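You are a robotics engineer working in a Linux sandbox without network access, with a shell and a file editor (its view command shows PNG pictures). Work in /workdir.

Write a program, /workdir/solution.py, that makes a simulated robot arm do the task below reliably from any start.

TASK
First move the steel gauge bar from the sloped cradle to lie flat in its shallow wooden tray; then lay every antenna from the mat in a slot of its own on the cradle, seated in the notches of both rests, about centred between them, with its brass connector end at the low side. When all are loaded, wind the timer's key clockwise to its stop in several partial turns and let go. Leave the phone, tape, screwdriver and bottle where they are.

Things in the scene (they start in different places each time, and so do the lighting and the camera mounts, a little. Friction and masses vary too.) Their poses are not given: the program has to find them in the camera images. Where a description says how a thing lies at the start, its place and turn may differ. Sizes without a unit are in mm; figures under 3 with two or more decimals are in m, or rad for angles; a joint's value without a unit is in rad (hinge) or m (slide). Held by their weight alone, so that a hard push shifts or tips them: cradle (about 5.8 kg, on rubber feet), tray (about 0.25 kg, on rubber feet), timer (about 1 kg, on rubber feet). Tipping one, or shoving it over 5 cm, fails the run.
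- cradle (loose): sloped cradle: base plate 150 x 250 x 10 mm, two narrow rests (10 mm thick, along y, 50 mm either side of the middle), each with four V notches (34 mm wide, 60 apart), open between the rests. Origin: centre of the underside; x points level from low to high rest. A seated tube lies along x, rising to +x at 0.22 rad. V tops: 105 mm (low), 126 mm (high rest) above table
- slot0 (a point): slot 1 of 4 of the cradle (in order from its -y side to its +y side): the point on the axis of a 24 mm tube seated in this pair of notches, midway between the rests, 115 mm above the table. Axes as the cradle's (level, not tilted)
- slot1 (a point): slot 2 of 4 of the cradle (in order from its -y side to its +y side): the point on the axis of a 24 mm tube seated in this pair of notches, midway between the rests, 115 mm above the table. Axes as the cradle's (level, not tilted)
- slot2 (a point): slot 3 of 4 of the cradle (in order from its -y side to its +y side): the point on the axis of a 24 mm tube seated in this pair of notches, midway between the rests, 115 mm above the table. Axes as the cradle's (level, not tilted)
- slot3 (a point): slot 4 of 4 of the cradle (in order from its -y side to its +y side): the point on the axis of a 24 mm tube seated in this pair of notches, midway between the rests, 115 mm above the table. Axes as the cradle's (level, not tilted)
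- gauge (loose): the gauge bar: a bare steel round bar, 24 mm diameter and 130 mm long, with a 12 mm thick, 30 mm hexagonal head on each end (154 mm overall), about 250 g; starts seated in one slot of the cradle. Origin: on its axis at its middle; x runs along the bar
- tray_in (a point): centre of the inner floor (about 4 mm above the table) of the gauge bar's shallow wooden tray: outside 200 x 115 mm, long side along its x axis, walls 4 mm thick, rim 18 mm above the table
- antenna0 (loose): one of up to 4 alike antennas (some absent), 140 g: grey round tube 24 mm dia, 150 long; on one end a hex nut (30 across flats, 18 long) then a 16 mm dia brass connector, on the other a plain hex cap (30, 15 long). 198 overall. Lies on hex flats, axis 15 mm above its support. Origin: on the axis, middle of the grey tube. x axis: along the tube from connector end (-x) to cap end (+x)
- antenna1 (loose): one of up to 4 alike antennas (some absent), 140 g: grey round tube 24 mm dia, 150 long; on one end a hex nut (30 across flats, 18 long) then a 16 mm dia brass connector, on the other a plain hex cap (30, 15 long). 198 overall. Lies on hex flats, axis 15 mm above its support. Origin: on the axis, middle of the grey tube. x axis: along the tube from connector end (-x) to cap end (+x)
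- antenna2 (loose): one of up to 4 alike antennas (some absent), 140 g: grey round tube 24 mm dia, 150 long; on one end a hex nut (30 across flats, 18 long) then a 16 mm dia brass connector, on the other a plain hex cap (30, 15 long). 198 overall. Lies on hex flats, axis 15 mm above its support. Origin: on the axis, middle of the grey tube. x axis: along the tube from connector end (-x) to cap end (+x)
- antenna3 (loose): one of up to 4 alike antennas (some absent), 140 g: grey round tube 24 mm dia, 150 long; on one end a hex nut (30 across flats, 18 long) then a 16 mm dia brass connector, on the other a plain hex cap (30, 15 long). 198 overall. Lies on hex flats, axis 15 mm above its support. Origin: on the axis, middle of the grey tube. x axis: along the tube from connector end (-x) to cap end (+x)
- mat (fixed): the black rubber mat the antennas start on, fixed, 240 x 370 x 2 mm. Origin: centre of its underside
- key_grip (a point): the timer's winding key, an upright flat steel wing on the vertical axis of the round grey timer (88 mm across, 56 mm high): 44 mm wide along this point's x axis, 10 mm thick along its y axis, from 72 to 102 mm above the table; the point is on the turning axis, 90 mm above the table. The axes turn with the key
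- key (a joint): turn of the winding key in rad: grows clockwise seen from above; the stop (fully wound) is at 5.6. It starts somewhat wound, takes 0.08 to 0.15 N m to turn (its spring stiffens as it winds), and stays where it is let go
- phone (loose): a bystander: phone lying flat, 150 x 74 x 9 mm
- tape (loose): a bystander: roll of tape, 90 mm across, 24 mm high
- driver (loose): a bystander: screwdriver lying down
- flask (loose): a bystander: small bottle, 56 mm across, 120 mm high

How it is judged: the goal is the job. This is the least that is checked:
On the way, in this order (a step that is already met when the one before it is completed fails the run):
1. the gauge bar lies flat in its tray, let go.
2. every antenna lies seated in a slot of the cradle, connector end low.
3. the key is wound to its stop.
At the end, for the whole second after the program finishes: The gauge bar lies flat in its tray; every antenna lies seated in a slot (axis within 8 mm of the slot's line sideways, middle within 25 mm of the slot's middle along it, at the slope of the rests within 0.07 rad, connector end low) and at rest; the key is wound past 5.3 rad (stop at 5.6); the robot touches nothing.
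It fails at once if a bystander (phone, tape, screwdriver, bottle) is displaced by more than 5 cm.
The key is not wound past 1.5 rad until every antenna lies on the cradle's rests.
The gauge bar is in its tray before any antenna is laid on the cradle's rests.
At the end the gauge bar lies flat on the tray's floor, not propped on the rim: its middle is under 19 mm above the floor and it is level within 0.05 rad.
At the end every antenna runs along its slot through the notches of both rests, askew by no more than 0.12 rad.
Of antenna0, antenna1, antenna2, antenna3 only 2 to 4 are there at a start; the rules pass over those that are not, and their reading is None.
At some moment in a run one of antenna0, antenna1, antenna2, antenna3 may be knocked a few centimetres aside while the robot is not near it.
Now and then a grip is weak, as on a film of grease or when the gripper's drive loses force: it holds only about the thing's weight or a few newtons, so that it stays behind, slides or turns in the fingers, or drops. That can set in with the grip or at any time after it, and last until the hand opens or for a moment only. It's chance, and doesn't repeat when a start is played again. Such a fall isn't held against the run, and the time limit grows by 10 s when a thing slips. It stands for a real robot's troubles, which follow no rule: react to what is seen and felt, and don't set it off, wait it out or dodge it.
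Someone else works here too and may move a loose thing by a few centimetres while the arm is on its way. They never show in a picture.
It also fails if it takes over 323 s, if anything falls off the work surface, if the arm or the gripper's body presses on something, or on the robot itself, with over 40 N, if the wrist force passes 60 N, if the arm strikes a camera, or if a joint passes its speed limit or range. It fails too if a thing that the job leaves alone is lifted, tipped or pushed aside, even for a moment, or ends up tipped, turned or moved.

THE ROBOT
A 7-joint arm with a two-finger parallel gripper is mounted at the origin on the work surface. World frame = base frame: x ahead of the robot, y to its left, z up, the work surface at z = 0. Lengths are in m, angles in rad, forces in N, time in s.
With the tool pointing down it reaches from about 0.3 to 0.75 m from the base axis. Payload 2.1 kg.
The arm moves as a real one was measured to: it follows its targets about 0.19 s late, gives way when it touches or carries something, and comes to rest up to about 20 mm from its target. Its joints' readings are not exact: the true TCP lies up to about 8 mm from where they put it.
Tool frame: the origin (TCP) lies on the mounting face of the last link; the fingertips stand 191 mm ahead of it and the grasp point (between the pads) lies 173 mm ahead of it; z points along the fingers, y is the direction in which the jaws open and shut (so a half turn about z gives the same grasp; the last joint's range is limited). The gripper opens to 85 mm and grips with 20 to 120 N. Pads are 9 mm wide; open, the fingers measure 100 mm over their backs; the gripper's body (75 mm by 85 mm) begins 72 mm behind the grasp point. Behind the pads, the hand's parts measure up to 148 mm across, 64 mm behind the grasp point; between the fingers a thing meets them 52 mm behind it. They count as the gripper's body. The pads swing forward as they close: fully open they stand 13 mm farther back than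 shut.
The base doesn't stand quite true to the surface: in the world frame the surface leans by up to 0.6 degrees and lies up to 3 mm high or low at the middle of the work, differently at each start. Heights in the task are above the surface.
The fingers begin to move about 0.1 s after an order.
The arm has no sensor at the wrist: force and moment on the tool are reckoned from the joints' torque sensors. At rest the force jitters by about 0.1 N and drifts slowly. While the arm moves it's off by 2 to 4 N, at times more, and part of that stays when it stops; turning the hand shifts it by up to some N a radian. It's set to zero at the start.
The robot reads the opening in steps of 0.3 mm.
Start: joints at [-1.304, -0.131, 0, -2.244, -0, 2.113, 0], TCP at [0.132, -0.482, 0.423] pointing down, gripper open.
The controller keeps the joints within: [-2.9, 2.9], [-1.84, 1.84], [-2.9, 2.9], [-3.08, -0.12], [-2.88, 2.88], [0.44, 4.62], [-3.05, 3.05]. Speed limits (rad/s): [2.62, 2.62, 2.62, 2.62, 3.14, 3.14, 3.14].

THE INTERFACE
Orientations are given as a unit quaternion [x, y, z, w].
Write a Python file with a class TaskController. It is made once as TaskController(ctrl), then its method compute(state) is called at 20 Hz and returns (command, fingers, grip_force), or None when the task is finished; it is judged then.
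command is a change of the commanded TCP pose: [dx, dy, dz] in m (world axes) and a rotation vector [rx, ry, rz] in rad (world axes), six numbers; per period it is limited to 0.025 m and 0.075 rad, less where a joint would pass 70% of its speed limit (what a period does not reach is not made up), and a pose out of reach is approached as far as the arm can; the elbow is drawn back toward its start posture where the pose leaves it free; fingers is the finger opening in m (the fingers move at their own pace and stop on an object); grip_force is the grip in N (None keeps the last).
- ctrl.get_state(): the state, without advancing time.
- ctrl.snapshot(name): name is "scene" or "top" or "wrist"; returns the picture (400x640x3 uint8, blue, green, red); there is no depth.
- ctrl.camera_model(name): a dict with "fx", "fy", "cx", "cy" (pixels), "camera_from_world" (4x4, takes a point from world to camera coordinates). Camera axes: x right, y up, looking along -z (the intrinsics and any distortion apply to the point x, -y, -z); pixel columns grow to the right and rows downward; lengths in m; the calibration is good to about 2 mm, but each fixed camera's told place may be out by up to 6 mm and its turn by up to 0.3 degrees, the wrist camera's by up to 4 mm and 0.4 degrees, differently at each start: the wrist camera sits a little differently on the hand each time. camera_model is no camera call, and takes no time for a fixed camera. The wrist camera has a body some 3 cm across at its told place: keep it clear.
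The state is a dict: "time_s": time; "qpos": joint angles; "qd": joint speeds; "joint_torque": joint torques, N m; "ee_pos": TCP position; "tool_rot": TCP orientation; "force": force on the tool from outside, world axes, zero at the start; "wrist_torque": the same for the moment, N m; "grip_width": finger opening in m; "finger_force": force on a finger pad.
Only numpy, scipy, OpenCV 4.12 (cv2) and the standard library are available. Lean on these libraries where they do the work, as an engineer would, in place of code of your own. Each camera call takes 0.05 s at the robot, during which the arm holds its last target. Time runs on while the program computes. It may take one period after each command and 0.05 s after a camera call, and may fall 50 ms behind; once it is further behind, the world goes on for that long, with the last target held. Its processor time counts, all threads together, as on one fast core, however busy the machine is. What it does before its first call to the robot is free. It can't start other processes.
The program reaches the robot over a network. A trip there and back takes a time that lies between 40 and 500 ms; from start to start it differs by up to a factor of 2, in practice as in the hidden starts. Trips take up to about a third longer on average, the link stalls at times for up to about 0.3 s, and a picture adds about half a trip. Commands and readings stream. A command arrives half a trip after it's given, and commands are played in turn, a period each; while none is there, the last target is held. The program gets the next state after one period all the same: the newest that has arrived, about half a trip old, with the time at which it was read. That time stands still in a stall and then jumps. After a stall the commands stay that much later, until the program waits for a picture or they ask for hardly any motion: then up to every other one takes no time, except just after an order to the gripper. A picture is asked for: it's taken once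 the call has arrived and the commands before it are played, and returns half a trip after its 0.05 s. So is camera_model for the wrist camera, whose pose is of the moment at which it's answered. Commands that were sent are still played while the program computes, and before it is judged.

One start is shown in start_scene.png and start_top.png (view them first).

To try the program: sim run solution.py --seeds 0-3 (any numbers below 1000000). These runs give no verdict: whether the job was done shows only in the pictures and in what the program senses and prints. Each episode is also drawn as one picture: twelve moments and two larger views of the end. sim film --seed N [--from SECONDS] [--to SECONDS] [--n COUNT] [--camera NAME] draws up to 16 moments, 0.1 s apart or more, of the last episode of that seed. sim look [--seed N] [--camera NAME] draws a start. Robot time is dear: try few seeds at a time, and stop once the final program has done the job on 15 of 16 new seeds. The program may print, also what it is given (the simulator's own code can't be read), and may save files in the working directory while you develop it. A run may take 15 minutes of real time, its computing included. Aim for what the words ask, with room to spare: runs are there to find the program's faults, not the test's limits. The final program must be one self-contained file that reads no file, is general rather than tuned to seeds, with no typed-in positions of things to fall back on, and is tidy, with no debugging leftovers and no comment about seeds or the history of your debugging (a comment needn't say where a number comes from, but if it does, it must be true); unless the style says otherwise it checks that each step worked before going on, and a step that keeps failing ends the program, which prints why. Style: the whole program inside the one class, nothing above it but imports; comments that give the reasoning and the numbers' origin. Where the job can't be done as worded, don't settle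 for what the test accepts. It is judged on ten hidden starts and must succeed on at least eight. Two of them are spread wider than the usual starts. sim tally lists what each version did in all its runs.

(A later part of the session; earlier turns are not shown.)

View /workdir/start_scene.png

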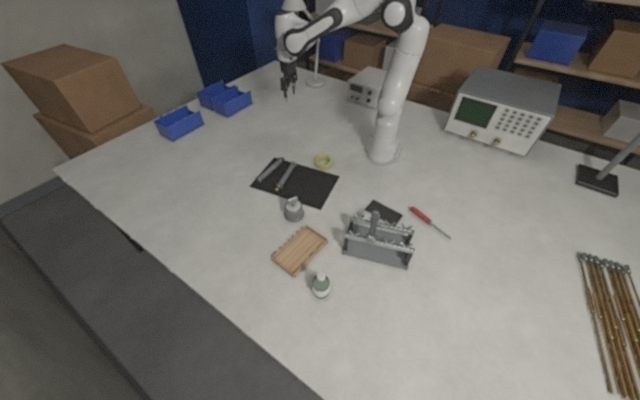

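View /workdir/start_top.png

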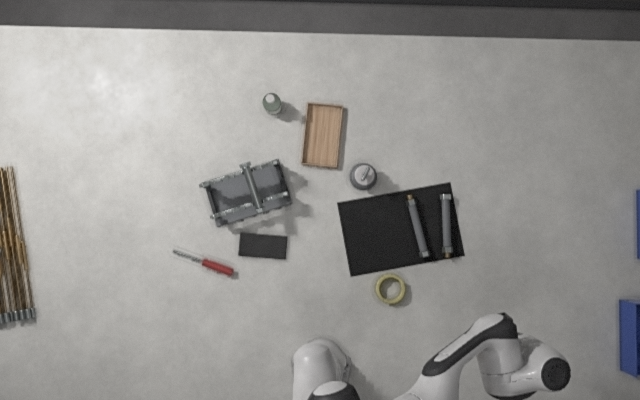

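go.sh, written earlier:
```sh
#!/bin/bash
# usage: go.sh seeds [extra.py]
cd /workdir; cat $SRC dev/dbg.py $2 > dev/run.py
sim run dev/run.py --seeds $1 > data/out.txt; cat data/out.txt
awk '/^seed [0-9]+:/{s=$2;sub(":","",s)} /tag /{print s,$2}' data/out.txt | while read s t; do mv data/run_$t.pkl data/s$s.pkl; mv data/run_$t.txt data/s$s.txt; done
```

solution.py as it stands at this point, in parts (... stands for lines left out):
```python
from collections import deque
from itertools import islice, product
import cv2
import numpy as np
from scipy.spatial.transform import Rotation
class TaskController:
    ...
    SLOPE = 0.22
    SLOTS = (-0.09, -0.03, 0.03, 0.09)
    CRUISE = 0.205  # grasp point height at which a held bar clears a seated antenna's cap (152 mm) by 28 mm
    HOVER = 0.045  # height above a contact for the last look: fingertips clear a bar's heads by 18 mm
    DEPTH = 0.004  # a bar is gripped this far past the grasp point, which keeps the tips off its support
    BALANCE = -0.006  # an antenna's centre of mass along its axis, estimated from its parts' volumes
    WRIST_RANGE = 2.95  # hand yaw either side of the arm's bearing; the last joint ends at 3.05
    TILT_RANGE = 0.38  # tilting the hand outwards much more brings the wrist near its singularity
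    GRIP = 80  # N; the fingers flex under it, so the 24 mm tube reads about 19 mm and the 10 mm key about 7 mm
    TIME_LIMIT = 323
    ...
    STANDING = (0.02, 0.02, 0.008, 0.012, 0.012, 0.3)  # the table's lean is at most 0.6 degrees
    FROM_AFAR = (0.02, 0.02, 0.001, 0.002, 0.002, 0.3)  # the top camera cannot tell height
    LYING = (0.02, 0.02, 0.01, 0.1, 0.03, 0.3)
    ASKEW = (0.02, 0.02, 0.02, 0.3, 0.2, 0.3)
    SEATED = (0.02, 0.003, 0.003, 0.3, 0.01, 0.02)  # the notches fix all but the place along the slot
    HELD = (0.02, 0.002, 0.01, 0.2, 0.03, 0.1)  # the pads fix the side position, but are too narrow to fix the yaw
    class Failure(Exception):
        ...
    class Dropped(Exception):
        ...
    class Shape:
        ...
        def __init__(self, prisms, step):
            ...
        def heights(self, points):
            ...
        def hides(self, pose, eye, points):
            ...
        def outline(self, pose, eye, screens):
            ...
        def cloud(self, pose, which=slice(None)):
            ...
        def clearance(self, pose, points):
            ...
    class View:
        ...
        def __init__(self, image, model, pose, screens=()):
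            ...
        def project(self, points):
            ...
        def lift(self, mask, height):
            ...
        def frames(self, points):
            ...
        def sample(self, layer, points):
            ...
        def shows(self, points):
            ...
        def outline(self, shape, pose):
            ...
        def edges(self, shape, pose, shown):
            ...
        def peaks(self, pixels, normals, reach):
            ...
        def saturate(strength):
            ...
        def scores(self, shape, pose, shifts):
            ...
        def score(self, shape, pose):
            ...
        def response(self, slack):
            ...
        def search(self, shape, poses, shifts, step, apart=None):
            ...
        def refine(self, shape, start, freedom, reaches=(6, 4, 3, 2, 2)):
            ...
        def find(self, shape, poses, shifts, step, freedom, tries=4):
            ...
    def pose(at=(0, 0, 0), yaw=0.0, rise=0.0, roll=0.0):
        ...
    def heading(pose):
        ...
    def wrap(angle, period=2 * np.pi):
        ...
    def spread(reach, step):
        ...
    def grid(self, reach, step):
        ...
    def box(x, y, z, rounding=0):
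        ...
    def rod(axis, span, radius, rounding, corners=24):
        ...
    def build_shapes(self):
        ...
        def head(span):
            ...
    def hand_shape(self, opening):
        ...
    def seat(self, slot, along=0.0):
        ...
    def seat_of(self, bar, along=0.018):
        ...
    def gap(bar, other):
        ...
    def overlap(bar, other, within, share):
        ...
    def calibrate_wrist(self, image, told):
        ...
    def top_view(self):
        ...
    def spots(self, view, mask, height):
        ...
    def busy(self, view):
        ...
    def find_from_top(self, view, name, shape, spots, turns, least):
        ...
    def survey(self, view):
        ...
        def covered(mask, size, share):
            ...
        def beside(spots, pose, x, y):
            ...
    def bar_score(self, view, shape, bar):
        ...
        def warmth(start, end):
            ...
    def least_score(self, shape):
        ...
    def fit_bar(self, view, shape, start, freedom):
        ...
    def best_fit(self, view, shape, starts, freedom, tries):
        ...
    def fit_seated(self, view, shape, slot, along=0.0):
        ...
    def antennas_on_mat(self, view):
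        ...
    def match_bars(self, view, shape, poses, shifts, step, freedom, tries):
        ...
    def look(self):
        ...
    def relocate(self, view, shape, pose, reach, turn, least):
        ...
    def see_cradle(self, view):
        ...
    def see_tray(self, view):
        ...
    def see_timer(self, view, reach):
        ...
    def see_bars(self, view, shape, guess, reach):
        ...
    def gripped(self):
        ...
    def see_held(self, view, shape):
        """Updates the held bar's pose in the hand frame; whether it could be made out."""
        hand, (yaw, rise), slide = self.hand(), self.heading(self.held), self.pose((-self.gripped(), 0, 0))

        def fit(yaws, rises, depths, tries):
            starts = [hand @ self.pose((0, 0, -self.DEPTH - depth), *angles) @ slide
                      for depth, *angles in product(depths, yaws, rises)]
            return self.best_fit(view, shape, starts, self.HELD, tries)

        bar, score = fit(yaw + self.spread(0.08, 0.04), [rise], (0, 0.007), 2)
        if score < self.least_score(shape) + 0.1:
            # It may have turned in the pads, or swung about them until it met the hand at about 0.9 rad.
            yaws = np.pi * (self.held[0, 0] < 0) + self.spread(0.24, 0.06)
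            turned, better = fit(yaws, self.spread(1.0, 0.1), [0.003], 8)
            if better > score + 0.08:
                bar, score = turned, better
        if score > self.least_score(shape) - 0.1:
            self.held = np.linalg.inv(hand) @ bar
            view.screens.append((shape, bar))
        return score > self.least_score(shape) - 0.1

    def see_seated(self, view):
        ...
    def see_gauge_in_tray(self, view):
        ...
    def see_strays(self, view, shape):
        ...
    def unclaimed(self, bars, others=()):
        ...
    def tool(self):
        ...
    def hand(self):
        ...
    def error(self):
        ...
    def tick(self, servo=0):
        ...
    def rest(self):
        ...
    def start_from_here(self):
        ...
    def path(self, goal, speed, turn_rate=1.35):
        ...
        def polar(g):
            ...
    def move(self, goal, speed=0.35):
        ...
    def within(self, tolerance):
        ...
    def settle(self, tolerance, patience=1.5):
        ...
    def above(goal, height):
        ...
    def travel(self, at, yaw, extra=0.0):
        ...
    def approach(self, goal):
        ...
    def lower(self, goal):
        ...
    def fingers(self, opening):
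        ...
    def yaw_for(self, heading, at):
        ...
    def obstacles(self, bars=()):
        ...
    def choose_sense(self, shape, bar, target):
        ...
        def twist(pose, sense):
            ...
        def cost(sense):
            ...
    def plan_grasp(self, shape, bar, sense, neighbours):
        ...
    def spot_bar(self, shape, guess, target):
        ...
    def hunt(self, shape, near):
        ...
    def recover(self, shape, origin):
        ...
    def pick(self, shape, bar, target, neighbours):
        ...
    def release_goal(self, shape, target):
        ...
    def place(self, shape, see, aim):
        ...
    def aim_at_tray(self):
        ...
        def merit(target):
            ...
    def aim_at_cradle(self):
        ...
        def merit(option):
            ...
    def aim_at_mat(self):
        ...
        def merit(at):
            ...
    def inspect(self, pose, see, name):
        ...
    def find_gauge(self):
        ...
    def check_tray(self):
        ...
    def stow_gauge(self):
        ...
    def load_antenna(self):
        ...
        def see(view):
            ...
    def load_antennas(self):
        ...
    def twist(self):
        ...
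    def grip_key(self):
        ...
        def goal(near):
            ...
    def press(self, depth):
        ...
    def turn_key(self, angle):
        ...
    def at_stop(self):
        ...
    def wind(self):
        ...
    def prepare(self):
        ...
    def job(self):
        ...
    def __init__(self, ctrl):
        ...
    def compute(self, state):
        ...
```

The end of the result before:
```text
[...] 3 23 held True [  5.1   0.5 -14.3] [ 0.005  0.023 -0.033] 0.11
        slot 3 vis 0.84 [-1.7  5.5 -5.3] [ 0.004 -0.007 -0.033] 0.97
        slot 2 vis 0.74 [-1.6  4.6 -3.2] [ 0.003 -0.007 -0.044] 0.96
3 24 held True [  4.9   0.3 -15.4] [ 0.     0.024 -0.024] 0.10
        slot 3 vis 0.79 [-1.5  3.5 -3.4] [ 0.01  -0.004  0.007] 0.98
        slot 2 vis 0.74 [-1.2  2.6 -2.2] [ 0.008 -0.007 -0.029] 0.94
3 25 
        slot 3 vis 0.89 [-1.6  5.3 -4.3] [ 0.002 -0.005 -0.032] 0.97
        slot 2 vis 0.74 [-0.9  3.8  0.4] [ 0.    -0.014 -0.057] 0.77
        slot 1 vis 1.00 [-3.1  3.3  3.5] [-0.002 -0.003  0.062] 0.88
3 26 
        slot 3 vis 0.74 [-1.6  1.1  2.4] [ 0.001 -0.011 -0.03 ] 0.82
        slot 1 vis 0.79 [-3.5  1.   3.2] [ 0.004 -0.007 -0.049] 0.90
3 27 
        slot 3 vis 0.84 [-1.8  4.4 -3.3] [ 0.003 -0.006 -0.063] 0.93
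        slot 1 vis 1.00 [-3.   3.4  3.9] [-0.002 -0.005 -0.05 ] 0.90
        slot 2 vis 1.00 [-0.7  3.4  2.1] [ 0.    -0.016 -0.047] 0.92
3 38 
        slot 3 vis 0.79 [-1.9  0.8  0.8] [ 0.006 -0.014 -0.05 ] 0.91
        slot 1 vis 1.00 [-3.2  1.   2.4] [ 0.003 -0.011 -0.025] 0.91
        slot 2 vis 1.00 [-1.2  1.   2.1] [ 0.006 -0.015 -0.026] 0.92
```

```bash
cd /workdir; python3 - <<'E'
s=open('solution.py').read()
a="bar, score = fit(yaw + self.spread(0.08, 0.04), [rise], (0, 0.007), 2)"
assert a in s
s=s.replace(a,"bar, score = fit(yaw + self.spread(0.08, 0.04), [rise * (abs(rise) > 0.1)], (0, 0.007), 2)")
open('solution.py','w').write(s)
E
dev/go.sh 4-7; grep -c "lower False" data/s[4-7].txt
```

```text
seed 4: ran (164.71 s, 15.42 s of it while the program computed)
  peaks (forces smoothed over 0.04 s; joint_speed as a share of its limit): {'wrist_N': 22.53, 'joint_speed': 0.43}
  printed:
    the key is at its stop after 5.5 rad
    done at 163 s: gauge in its tray, 4 antennas seated, key wound
    tag 65f1c476 cpu 17.2
seed 5: ran (147.5 s, 11.59 s of it while the program computed)
  peaks (forces smoothed over 0.04 s; joint_speed as a share of its limit): {'wrist_N': 22.18, 'joint_speed': 0.51}; upsets: ['antenna3 knocked at 54.3 s']
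  printed:
    the key is at its stop after 5.6 rad
    done at 146 s: gauge in its tray, 3 antennas seated, key wound
    tag fc99a98d cpu 13.7
seed 6: ran (222.66 s, 18.99 s of it while the program computed)
  peaks (forces smoothed over 0.04 s; joint_speed as a share of its limit): {'wrist_N': 24.11, 'joint_speed': 0.49}; upsets: ['antenna0 knocked at 19.2 s']
  printed:
    the antenna sits awry in the fingers or has no clear slot: laying it on the mat for now
    the key is at its stop after 5.8 rad
    done at 221 s: gauge in its tray, 4 antennas seated, key wound
    tag a9906893 cpu 22.7
seed 7: ran (168.55 s, 15.29 s of it while the program computed)
  peaks (forces smoothed over 0.04 s; joint_speed as a share of its limit): {'wrist_N': 17.44, 'joint_speed': 0.43}; upsets: ['antenna1 knocked at 30.1 s']
  printed:
    the key is at its stop after 5.8 rad
    done at 167 s: gauge in its tray, 4 antennas seated, key wound
    tag 877020c3 cpu 17.5
seed 4 drawn, picture: /workdir/pics/film_26_4.png
seed 5 drawn, picture: /workdir/pics/film_26_5.png
seed 6 drawn, picture: /workdir/pics/film_26_6.png
seed 7 drawn, picture: /workdir/pics/film_26_7.png
4 run
data/s4.txt:1
data/s5.txt:0
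data/s6.txt:0
data/s7.txt:0
```

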